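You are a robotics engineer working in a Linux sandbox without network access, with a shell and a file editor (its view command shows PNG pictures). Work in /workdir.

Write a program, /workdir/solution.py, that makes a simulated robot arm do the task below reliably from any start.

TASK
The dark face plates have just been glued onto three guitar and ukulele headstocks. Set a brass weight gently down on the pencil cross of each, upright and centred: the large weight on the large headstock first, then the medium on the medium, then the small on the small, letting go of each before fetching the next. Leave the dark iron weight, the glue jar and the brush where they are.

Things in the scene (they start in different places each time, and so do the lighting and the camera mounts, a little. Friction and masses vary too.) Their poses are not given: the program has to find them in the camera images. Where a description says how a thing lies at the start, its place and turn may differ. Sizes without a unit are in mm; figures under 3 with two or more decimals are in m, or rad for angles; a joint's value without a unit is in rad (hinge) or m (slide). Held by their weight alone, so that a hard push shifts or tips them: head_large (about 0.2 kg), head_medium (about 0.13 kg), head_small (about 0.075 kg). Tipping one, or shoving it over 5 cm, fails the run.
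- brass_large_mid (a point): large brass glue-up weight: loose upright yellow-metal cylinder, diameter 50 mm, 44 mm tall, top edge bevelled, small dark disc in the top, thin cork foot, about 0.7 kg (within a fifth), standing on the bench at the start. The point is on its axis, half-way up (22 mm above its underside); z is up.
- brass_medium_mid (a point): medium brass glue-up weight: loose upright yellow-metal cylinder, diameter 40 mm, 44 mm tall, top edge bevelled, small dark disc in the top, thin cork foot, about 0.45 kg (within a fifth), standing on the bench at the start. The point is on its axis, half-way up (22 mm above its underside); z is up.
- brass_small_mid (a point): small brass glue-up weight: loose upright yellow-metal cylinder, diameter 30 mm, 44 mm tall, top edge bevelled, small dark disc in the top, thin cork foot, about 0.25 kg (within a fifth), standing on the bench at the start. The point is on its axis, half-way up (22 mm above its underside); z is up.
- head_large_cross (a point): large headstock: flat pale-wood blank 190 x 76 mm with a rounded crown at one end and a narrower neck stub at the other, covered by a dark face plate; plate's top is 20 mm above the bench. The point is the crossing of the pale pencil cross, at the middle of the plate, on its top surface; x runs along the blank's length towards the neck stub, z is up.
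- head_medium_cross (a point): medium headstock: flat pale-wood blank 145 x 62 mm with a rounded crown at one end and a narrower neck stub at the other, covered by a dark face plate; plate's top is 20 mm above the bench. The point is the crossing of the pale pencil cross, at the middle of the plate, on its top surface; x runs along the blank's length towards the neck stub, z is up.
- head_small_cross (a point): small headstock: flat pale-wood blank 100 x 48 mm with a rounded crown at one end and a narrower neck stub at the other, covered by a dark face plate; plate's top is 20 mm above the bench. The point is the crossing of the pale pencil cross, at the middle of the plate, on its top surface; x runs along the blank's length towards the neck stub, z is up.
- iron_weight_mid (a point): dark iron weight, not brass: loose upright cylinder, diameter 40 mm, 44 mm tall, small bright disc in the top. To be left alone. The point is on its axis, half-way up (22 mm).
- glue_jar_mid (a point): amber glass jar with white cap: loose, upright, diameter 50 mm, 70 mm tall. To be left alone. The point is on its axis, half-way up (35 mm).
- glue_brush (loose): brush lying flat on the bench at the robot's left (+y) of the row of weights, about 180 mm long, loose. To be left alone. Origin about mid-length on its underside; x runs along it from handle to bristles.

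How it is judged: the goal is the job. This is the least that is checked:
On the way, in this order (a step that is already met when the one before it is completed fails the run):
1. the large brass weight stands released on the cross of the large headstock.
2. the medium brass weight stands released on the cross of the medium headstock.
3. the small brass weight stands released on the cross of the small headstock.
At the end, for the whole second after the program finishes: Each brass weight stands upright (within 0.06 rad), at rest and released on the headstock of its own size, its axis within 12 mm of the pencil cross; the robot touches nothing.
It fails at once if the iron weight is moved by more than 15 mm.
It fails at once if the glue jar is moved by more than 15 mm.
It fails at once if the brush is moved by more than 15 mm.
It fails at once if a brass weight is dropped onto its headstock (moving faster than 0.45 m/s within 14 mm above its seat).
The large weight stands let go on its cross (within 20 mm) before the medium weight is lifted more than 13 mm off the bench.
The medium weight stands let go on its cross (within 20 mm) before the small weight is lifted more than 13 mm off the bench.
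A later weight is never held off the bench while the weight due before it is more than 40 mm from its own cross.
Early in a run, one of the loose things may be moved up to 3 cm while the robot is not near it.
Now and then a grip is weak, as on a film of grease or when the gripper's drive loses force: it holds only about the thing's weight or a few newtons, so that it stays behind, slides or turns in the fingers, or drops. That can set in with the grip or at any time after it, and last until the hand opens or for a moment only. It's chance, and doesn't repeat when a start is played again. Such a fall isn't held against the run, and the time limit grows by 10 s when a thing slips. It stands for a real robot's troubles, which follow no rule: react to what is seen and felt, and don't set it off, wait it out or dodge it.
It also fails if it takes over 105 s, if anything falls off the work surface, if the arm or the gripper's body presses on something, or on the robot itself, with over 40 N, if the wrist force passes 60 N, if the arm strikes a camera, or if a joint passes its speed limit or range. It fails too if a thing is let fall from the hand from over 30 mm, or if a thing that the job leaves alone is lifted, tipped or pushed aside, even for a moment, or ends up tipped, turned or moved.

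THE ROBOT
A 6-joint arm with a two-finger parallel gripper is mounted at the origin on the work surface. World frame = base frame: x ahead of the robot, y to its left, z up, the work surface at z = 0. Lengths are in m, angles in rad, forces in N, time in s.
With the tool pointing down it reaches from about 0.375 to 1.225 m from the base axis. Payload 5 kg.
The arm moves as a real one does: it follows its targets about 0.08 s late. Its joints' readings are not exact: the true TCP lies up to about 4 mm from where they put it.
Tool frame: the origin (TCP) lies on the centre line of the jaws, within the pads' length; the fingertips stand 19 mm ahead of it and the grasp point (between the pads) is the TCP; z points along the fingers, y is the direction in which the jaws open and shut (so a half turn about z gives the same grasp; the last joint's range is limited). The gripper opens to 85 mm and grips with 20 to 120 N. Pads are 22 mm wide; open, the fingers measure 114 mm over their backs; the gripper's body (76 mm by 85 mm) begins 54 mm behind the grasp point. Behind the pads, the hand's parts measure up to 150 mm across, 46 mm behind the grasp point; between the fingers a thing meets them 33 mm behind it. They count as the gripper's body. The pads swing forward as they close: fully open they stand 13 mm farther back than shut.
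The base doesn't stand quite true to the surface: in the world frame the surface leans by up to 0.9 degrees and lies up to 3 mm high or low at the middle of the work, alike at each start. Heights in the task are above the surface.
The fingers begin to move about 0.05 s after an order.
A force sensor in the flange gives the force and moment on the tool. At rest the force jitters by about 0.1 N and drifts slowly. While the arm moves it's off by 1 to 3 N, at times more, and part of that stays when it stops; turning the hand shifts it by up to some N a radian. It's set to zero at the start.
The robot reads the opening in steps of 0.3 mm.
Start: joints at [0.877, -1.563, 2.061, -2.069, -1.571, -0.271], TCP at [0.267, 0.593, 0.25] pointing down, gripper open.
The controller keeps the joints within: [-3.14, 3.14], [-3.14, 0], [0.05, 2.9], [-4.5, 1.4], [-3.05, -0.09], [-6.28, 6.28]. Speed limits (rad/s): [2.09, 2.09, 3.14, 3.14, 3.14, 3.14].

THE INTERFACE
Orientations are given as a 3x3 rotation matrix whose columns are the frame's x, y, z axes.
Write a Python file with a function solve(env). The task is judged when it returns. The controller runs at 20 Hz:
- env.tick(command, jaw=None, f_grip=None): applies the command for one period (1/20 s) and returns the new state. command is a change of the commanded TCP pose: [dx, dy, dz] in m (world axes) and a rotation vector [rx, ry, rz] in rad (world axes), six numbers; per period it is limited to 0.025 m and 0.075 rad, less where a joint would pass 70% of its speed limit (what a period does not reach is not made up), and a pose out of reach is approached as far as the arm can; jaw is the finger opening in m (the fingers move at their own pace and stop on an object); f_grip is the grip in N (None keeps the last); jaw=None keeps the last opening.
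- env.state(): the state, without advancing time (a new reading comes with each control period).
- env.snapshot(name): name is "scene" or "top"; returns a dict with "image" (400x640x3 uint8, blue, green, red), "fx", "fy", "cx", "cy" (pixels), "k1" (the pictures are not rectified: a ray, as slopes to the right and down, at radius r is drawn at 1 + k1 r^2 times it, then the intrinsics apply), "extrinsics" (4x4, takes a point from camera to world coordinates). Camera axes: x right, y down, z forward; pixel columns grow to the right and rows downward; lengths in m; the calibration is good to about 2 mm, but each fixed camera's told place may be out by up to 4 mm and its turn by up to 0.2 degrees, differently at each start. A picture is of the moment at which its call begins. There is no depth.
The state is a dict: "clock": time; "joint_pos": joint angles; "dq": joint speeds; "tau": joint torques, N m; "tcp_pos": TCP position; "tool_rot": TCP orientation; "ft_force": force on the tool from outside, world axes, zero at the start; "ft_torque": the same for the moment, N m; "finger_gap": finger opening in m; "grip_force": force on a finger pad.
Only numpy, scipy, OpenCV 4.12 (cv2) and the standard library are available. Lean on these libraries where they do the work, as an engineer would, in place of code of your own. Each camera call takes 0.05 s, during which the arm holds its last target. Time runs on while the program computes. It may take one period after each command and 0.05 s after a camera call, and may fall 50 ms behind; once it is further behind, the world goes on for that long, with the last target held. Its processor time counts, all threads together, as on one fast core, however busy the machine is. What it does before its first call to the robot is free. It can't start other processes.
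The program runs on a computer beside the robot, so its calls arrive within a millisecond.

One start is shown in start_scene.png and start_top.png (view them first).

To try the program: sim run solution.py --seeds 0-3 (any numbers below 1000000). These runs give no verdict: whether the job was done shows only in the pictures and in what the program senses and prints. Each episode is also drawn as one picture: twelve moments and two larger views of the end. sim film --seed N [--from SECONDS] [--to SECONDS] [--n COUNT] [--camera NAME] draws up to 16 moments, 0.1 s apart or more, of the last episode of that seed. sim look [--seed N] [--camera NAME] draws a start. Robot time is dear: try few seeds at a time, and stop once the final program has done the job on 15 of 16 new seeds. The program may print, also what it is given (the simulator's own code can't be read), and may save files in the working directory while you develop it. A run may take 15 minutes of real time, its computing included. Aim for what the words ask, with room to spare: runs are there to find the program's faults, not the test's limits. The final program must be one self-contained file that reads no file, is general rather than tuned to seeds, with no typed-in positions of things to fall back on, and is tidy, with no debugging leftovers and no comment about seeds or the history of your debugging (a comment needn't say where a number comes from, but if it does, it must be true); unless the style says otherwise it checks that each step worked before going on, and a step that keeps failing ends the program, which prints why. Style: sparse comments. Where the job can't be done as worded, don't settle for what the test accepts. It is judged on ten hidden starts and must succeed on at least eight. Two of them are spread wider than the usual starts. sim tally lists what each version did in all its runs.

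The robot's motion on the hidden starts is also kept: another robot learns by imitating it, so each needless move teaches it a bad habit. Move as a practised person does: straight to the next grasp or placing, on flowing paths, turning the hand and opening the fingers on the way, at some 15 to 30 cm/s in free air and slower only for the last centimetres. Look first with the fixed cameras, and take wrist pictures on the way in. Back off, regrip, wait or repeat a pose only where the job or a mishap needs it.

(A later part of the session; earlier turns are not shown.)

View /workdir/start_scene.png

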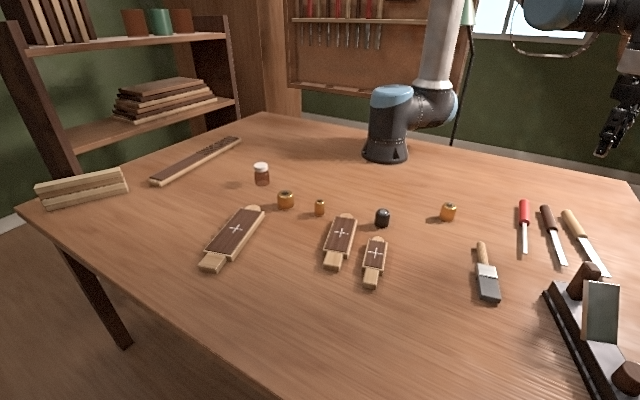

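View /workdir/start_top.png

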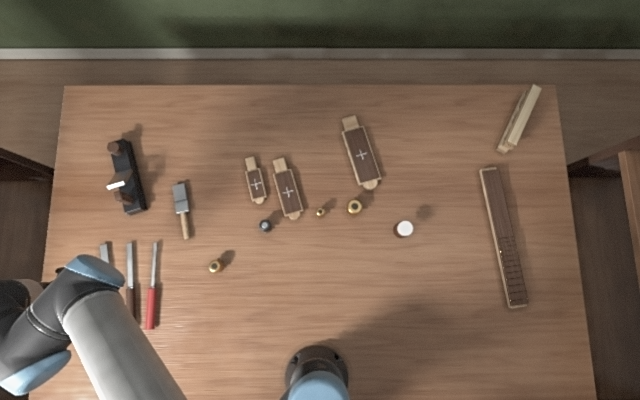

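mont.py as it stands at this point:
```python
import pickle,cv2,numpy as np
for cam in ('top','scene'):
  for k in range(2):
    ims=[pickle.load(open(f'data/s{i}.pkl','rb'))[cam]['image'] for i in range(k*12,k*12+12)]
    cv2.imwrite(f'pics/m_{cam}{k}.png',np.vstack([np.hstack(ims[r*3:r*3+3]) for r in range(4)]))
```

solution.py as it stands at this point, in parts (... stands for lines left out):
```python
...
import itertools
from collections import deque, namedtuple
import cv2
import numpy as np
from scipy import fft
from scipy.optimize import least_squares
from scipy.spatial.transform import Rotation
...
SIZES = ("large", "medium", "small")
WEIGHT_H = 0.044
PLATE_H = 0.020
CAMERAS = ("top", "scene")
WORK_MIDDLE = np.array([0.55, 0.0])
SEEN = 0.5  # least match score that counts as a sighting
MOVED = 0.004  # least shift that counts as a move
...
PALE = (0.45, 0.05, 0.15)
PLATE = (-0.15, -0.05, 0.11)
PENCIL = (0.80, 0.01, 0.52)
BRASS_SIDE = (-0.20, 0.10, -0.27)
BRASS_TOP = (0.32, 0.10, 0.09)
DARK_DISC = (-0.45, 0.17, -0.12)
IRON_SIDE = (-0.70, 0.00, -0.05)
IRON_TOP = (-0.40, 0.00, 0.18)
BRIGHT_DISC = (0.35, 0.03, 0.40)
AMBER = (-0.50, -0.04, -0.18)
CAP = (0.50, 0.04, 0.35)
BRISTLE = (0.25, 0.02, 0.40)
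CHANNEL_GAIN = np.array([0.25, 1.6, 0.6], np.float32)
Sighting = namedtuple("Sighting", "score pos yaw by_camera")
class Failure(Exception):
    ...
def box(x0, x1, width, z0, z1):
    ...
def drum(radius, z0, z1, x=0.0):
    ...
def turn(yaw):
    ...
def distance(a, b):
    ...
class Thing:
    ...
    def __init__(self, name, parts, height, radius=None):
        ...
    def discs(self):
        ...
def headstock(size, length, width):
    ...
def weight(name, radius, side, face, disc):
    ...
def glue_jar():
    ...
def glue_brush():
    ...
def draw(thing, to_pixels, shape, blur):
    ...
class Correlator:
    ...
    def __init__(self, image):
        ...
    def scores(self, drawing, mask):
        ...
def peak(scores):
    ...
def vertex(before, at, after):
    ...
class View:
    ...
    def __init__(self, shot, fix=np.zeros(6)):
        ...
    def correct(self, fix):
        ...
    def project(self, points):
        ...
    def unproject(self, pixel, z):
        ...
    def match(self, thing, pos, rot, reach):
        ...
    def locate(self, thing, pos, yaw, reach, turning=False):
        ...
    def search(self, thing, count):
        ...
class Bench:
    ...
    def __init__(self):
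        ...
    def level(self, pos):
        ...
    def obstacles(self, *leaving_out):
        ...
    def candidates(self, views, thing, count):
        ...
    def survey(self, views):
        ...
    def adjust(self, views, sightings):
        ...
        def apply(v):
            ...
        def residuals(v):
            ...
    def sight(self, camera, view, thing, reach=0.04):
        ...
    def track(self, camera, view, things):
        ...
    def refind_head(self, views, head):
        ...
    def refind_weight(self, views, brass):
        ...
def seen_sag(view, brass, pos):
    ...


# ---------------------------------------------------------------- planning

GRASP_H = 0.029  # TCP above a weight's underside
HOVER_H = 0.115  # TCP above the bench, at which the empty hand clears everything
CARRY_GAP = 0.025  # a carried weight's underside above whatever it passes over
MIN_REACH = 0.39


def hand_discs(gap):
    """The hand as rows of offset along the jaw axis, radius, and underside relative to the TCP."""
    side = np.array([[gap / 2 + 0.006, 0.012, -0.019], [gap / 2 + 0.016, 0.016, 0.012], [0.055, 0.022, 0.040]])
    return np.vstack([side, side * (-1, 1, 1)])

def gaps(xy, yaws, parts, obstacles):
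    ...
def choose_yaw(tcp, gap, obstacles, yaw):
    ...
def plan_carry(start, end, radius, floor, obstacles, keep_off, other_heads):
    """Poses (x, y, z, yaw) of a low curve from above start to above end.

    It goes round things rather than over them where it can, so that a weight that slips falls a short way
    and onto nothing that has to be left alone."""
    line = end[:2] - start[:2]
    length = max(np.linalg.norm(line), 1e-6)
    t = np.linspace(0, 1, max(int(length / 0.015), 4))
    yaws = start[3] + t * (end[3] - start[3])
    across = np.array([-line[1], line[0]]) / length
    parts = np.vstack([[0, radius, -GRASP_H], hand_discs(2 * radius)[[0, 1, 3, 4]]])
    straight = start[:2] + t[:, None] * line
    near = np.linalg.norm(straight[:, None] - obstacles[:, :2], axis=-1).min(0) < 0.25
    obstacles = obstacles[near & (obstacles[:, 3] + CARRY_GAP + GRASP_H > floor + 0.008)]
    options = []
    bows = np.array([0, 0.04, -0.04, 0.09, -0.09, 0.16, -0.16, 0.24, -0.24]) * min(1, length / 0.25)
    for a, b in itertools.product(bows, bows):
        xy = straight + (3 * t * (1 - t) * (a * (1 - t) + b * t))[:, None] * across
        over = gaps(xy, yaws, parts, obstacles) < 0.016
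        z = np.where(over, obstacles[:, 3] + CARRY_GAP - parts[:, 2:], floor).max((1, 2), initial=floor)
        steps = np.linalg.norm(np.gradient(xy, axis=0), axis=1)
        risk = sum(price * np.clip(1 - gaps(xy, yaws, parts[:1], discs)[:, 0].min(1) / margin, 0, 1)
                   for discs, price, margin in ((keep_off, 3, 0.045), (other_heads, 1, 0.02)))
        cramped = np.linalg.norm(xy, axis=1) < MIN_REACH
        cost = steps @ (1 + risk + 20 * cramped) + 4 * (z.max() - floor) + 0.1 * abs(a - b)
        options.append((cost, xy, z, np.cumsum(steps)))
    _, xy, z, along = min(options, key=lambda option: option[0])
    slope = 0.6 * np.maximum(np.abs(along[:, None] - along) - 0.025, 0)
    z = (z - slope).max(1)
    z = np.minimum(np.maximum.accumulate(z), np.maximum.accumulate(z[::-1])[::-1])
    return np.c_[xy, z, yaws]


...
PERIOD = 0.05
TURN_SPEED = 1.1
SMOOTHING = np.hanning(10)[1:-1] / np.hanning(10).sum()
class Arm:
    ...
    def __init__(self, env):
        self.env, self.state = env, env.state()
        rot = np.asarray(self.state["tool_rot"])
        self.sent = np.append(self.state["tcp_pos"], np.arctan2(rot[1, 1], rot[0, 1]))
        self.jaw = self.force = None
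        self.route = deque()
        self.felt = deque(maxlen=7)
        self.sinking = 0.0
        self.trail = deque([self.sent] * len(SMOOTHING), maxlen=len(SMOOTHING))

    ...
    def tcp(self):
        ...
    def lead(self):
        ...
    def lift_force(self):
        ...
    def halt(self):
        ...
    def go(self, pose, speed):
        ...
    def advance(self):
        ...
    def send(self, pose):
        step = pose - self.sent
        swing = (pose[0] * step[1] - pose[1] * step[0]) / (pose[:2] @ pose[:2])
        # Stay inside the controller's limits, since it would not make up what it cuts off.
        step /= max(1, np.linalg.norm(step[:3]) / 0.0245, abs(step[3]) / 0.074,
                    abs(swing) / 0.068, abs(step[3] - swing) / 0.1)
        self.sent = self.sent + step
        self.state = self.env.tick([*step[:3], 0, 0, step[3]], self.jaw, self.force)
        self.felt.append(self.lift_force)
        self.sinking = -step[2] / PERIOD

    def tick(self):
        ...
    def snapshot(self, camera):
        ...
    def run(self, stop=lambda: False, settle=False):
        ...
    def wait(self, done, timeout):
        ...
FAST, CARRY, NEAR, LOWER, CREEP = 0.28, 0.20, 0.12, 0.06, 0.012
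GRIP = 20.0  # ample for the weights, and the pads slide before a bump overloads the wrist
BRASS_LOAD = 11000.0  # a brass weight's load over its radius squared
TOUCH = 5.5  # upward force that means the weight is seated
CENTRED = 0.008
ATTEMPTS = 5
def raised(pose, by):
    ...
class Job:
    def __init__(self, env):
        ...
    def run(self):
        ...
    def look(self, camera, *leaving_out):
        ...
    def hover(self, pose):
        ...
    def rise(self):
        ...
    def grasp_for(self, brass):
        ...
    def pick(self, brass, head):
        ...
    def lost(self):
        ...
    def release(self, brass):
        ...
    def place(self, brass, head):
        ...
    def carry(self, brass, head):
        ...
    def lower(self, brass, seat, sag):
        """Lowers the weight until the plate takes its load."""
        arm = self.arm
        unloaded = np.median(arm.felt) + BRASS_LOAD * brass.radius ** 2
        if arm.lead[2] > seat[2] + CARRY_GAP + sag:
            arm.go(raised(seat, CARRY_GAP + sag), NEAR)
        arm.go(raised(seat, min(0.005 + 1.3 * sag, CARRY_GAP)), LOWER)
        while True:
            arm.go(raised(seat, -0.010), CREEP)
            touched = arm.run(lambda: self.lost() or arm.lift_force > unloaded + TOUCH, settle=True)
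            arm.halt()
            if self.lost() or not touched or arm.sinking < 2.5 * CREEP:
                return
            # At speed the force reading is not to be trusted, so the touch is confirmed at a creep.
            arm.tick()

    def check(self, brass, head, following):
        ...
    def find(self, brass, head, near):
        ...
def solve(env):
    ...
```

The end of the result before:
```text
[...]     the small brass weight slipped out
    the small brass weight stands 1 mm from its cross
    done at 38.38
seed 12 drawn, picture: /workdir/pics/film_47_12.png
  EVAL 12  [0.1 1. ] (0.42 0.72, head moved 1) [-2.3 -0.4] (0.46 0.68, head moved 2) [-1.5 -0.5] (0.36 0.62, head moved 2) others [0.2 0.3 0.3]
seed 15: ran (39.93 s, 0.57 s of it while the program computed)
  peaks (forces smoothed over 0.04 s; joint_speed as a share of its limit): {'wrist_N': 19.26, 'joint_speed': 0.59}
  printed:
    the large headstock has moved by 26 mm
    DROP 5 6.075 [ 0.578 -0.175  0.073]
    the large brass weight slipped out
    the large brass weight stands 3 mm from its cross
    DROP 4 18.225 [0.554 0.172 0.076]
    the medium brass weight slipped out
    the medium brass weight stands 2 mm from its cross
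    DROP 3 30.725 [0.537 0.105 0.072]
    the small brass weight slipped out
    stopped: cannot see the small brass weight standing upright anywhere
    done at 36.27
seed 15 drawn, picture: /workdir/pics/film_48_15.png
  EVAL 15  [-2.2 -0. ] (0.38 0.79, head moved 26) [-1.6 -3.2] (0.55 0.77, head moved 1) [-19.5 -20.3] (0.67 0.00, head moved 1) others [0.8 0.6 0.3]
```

```bash
cd /workdir; cat > show.py <<'E'
import pickle,cv2,numpy as np,sys
rows=[]
for i in sys.argv[1:]:
    log,shots,end=pickle.load(open(f'data/r{i}.pkl','rb'))
    rows.append(np.hstack([cv2.resize(end[c]['image'][120:290,180:450],None,fx=3.4,fy=3.4,interpolation=cv2.INTER_CUBIC) for c in ('top','scene')]))
cv2.imwrite('pics/z.png',np.vstack(rows))
E
python3 show.py 13 15 9; mkdir -p keep; cp data/r13.pkl data/r15.pkl keep/
```

View /workdir/pics/z.png

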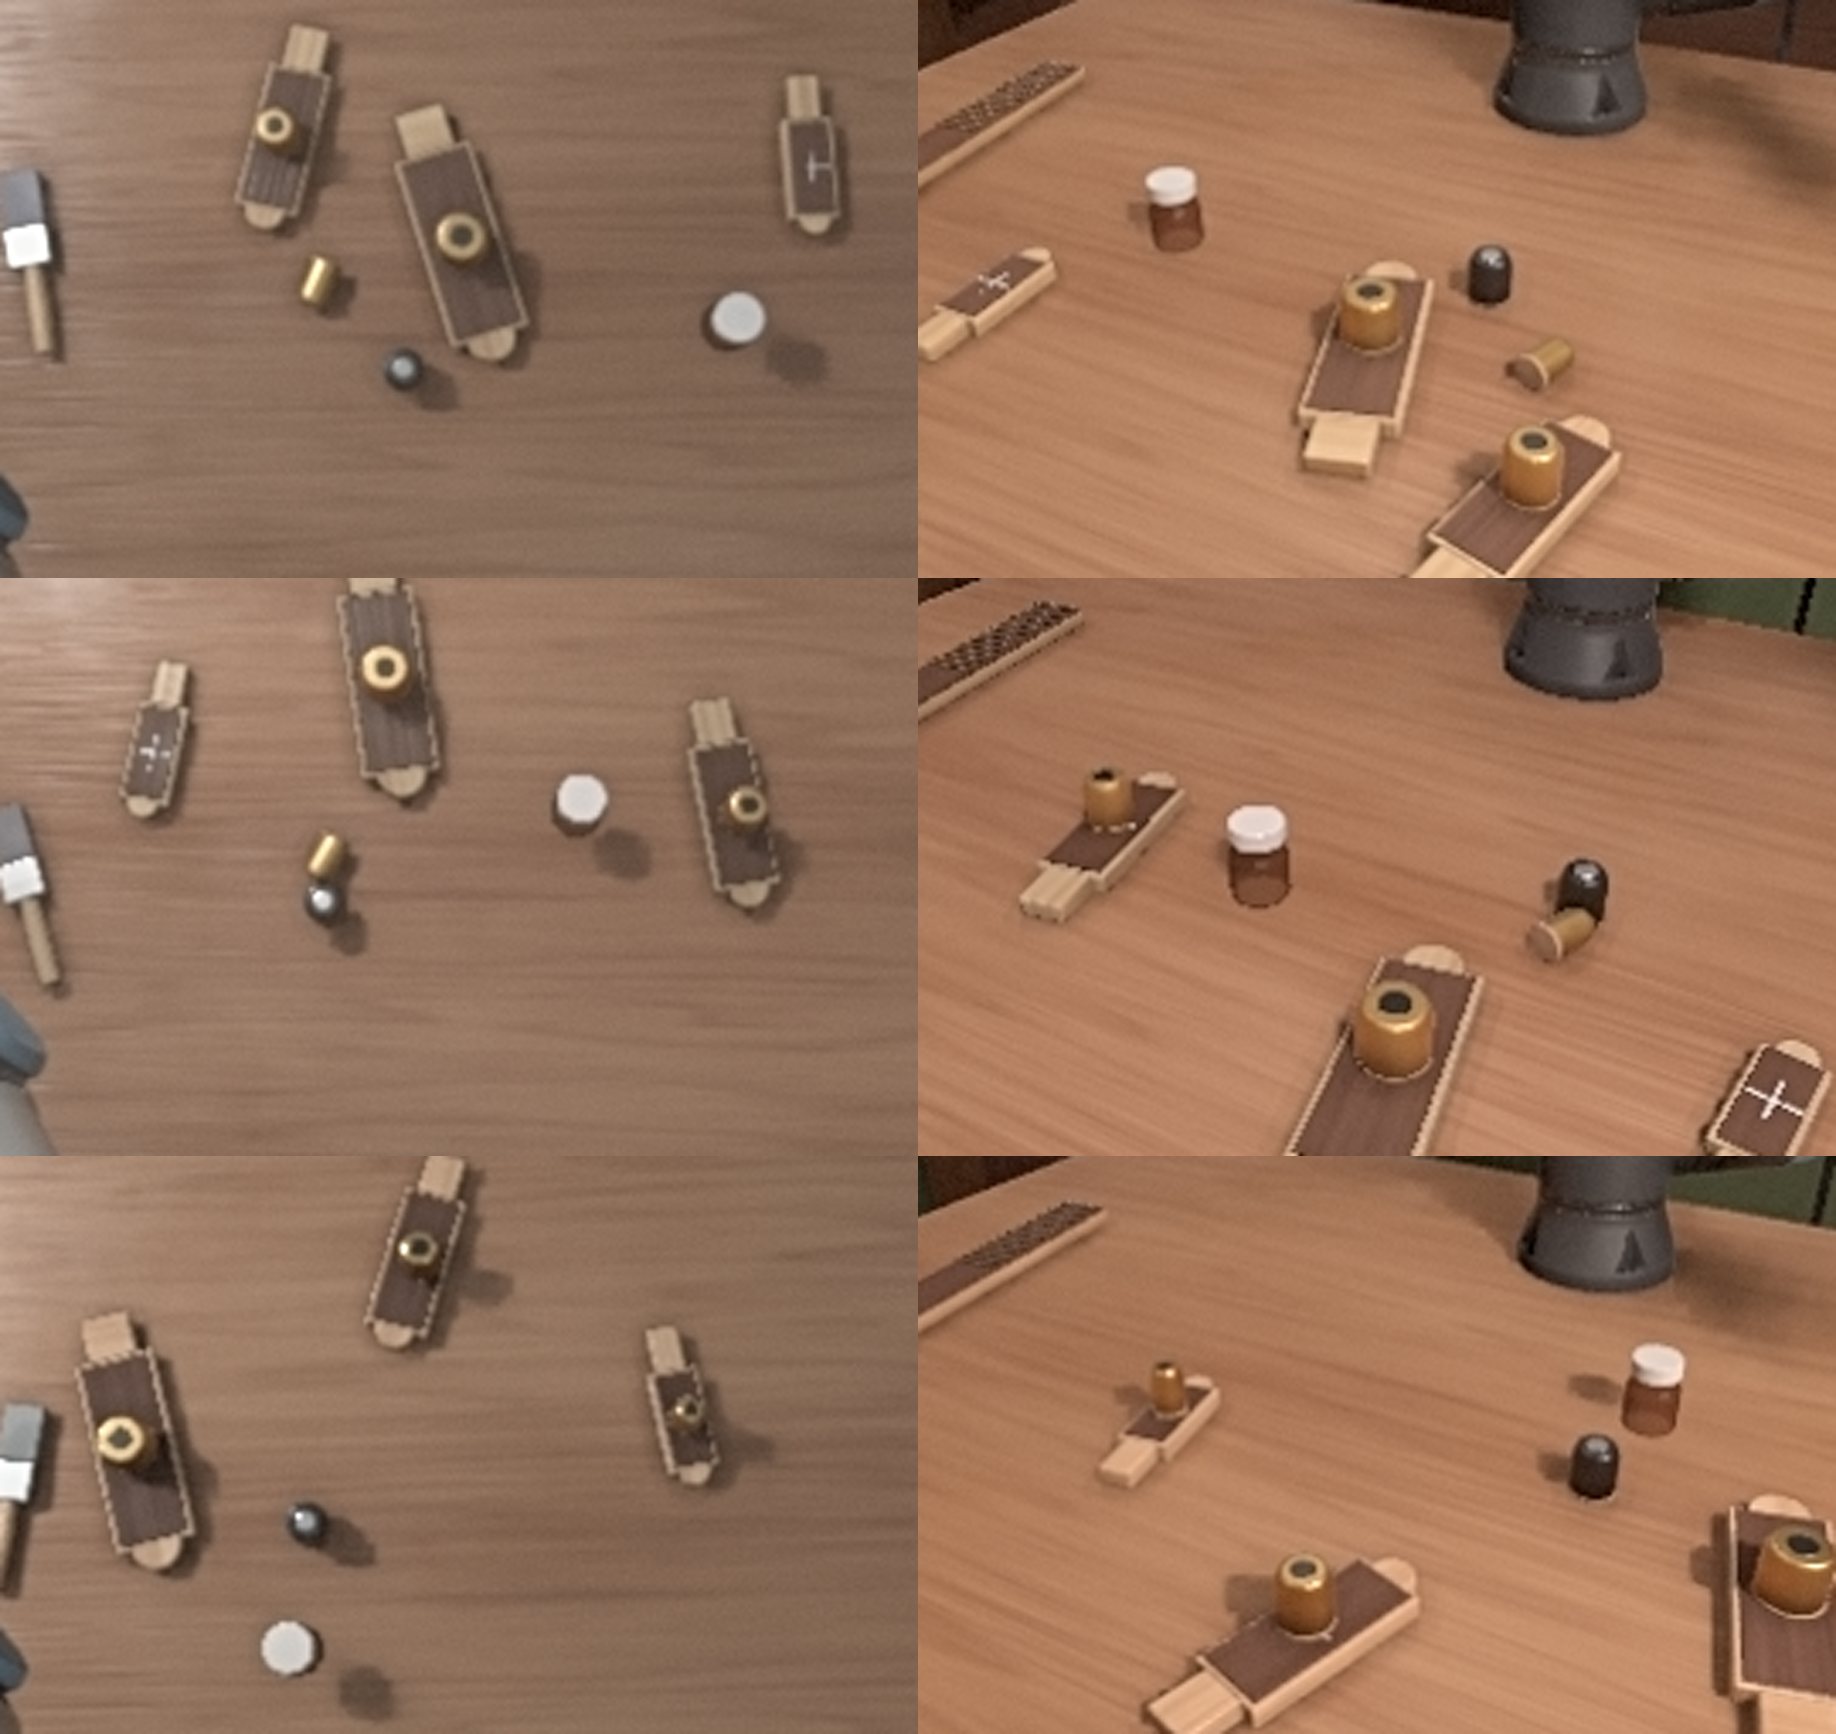

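```bash
cd /workdir; python3 - <<'E'
s=open('mot.py').read()
s=s.replace("self.sinking = 0.0","self.speed = 0.0").replace("self.sinking = -step[2] / PERIOD","self.speed = np.linalg.norm(step[:3]) / PERIOD").replace("arm.sinking","arm.speed")
s=s.replace('''confirmed at a creep.
            arm.tick()
''','''confirmed at a creep.
            arm.tick()
            arm.go([*seat[:2], arm.lead[2], seat[3]], LOWER)
''')
s=s.replace("cramped = np.linalg.norm(xy, axis=1) < MIN_REACH","astray = (np.linalg.norm(xy, axis=1) < MIN_REACH) | (np.abs(xy[:, 1]) > MAX_SIDEWAYS)").replace("20 * cramped","20 * astray").replace("MIN_REACH = 0.39\n","MIN_REACH, MAX_SIDEWAYS = 0.39, 0.45  # bounds for detours\n")
open('mot.py','w').write(s)
E
cat vis.py mot.py > solution.py; cat > t6.py <<'E'
import pickle,time
from solution import *
ims=[]
for i in range(24):
    d=pickle.load(open(f'data/s{i}.pkl','rb')); b=Bench(); V={n:View(d[n]) for n in CAMERAS}; b.survey(V); v=V['top']
    mg=[]
    for g in (b.heads,b.brass):
        M=np.array([[sum(w.locate(t,u.pos,u.yaw,8)[0] for w in V.values()) for u in g] for t in g]); sc=sorted(M[range(3),p].sum() for p in itertools.permutations(range(3))); mg.append(round(sc[-1]-sc[-2],2))
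    im=cv2.resize(d['top']['image'],None,fx=1.6,fy=1.6); yaw=-.42; o=''
    for w,h,c in zip(b.brass,b.heads,((0,0,255),(0,255,0),(255,128,0))):
        t0=time.process_time()
        tcp=w.pos+(0,0,GRASP_H); yaw,room=choose_yaw(tcp,2*w.radius+.03,b.obstacles(w),yaw); st=np.append(tcp,yaw)
        se=h.pos+(0,0,.049); yaw,r2=choose_yaw(se,2*w.radius+.02,b.obstacles(w,h),yaw); se=np.append(se,yaw)
        p=plan_carry(st,se,w.radius,se[2]+CARRY_GAP,b.obstacles(w),b.obstacles(w,*b.heads),np.vstack([k.discs() for k in b.heads if k is not h]))
        L=np.linalg.norm(np.diff(p[:,:2],axis=0),axis=1).sum()
        o+=' | room %.0f/%.0f len %.2f x%.2f zmax %.0f %.0fms'%(room*1e3,min(r2*1e3,99),L,L/distance(st,se),p[:,2].max()*1e3,1e3*(time.process_time()-t0))
        px=lambda P:(v.project(np.c_[P[:,:2],np.full(len(P),.03)])*1.6).astype(np.int32)
        cv2.polylines(im,[px(p)],False,c,1,cv2.LINE_AA)
        for q in (st,se): e=np.array([np.cos(q[3]),np.sin(q[3])])*(w.radius+.03); cv2.polylines(im,[px(np.array([q[:2]-e,q[:2]+e]))],False,(255,255,255),1)
        w.pos=h.pos+(0,0,.02)
    print(i,mg,o); ims.append(im[170:460,260:730])
cv2.imwrite('pics/z.png',np.vstack([np.hstack(ims[k:k+4]) for k in range(0,24,4)]))
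E
python3 t6.py
```

View /workdir/pics/z.png

```text
0 [np.float64(1.41), np.float64(0.57)]  | room 37/91 len 0.22 x1.07 zmax 77 21ms | room 24/99 len 0.39 x1.28 zmax 80 23ms | room 117/93 len 0.36 x1.10 zmax 79 22ms
1 [np.float64(0.97), np.float64(0.51)]  | room 25/99 len 0.23 x1.01 zmax 75 23ms | room 26/90 len 0.33 x1.07 zmax 75 24ms | room 36/63 len 0.15 x1.00 zmax 72 20ms
2 [np.float64(1.23), np.float64(0.44)]  | room 25/99 len 0.67 x1.08 zmax 73 30ms | room 45/74 len 0.43 x1.00 zmax 77 24ms | room 87/90 len 0.24 x1.00 zmax 76 21ms
3 [np.float64(1.03), np.float64(0.52)]  | room 60/99 len 0.26 x1.00 zmax 76 23ms | room 137/88 len 0.21 x1.00 zmax 77 21ms | room 57/99 len 0.17 x1.00 zmax 72 20ms
4 [np.float64(1.01), np.float64(0.54)]  | room 25/99 len 0.27 x1.07 zmax 76 26ms | room 35/99 len 0.40 x1.01 zmax 76 24ms | room 71/55 len 0.19 x1.00 zmax 76 18ms
5 [np.float64(1.23), np.float64(0.45)]  | room 75/99 len 0.32 x1.02 zmax 74 22ms | room 53/77 len 0.24 x1.00 zmax 75 25ms | room 97/99 len 0.15 x1.00 zmax 77 21ms
6 [np.float64(1.06), np.float64(0.47)]  | room 71/96 len 0.21 x1.00 zmax 75 23ms | room 24/99 len 0.15 x1.00 zmax 78 22ms | room 34/99 len 0.15 x1.00 zmax 72 22ms
7 [np.float64(1.6), np.float64(0.5)]  | room 24/99 len 0.19 x1.00 zmax 77 24ms | room 42/99 len 0.25 x1.04 zmax 75 26ms | room 69/99 len 0.51 x1.05 zmax 84 30ms
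8 [np.float64(1.56), np.float64(0.48)]  | room 49/88 len 0.40 x1.13 zmax 76 15ms | room 24/99 len 0.20 x1.00 zmax 78 12ms | room 80/99 len 0.16 x1.00 zmax 72 12ms
9 [np.float64(1.21), np.float64(0.45)]  | room 81/99 len 0.66 x1.03 zmax 75 33ms | room 68/99 len 0.29 x1.00 zmax 77 24ms | room 74/99 len 0.24 x1.00 zmax 77 24ms
10 [np.float64(1.69), np.float64(0.49)]  | room 26/99 len 0.22 x1.00 zmax 76 13ms | room 24/99 len 0.15 x1.00 zmax 74 11ms | room 24/61 len 0.45 x1.08 zmax 75 15ms
11 [np.float64(1.19), np.float64(0.45)]  | room 64/99 len 0.13 x1.00 zmax 77 12ms | room 25/74 len 0.14 x1.00 zmax 73 11ms | room 52/99 len 0.49 x1.08 zmax 75 15ms
12 [np.float64(1.72), np.float64(0.47)]  | room 112/69 len 0.60 x1.00 zmax 72 18ms | room 64/99 len 0.40 x1.00 zmax 76 15ms | room 95/99 len 0.28 x1.00 zmax 74 16ms
13 [np.float64(1.07), np.float64(0.48)]  | room 30/61 len 0.37 x1.10 zmax 76 14ms | room 26/79 len 0.49 x1.20 zmax 75 16ms | room 26/73 len 0.52 x1.10 zmax 79 16ms
14 [np.float64(0.79), np.float64(0.49)]  | room 28/99 len 0.22 x1.00 zmax 73 22ms | room 25/99 len 0.44 x1.08 zmax 76 25ms | room 35/90 len 0.27 x1.03 zmax 75 22ms
15 [np.float64(1.65), np.float64(0.51)]  | room 51/99 len 0.51 x1.32 zmax 74 25ms | room 73/99 len 0.55 x1.14 zmax 76 27ms | room 47/99 len 0.32 x1.01 zmax 72 24ms
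16 [np.float64(2.25), np.float64(0.5)]  | room 56/99 len 0.62 x1.01 zmax 71 28ms | room 84/99 len 0.48 x1.00 zmax 73 27ms | room 100/99 len 0.47 x1.01 zmax 74 26ms
17 [np.float64(1.47), np.float64(0.49)]  | room 88/99 len 0.24 x1.00 zmax 76 23ms | room 45/99 len 0.18 x1.00 zmax 73 21ms | room 26/74 len 0.15 x1.00 zmax 74 21ms
18 [np.float64(1.7), np.float64(0.46)]  | room 36/78 len 0.40 x1.13 zmax 76 17ms | room 56/99 len 0.13 x1.00 zmax 72 19ms | room 24/99 len 0.23 x1.00 zmax 74 15ms
19 [np.float64(0.96), np.float64(0.54)]  | room 60/99 len 0.41 x1.00 zmax 78 29ms | room 68/99 len 0.21 x1.00 zmax 80 22ms | room 139/99 len 0.25 x1.00 zmax 74 26ms
20 [np.float64(1.45), np.float64(0.41)]  | room 127/99 len 0.26 x1.00 zmax 78 14ms | room 33/99 len 0.16 x1.00 zmax 75 13ms | room 42/99 len 0.09 x1.00 zmax 76 13ms
21 [np.float64(1.16), np.float64(0.48)]  | room 49/99 len 0.30 x1.08 zmax 78 22ms | room 38/85 len 0.37 x1.02 zmax 78 23ms | room 104/99 len 0.23 x1.00 zmax 79 19ms
22 [np.float64(1.11), np.float64(0.42)]  | room 56/79 len 0.27 x1.03 zmax 75 19ms | room 50/99 len 0.36 x1.16 zmax 77 21ms | room 62/99 len 0.36 x1.00 zmax 74 21ms
23 [np.float64(1.55), np.float64(0.58)]  | room 51/99 len 0.28 x1.01 zmax 78 16ms | room 27/99 len 0.55 x1.00 zmax 73 18ms | room 47/99 len 0.44 x1.01 zmax 76 16ms
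```

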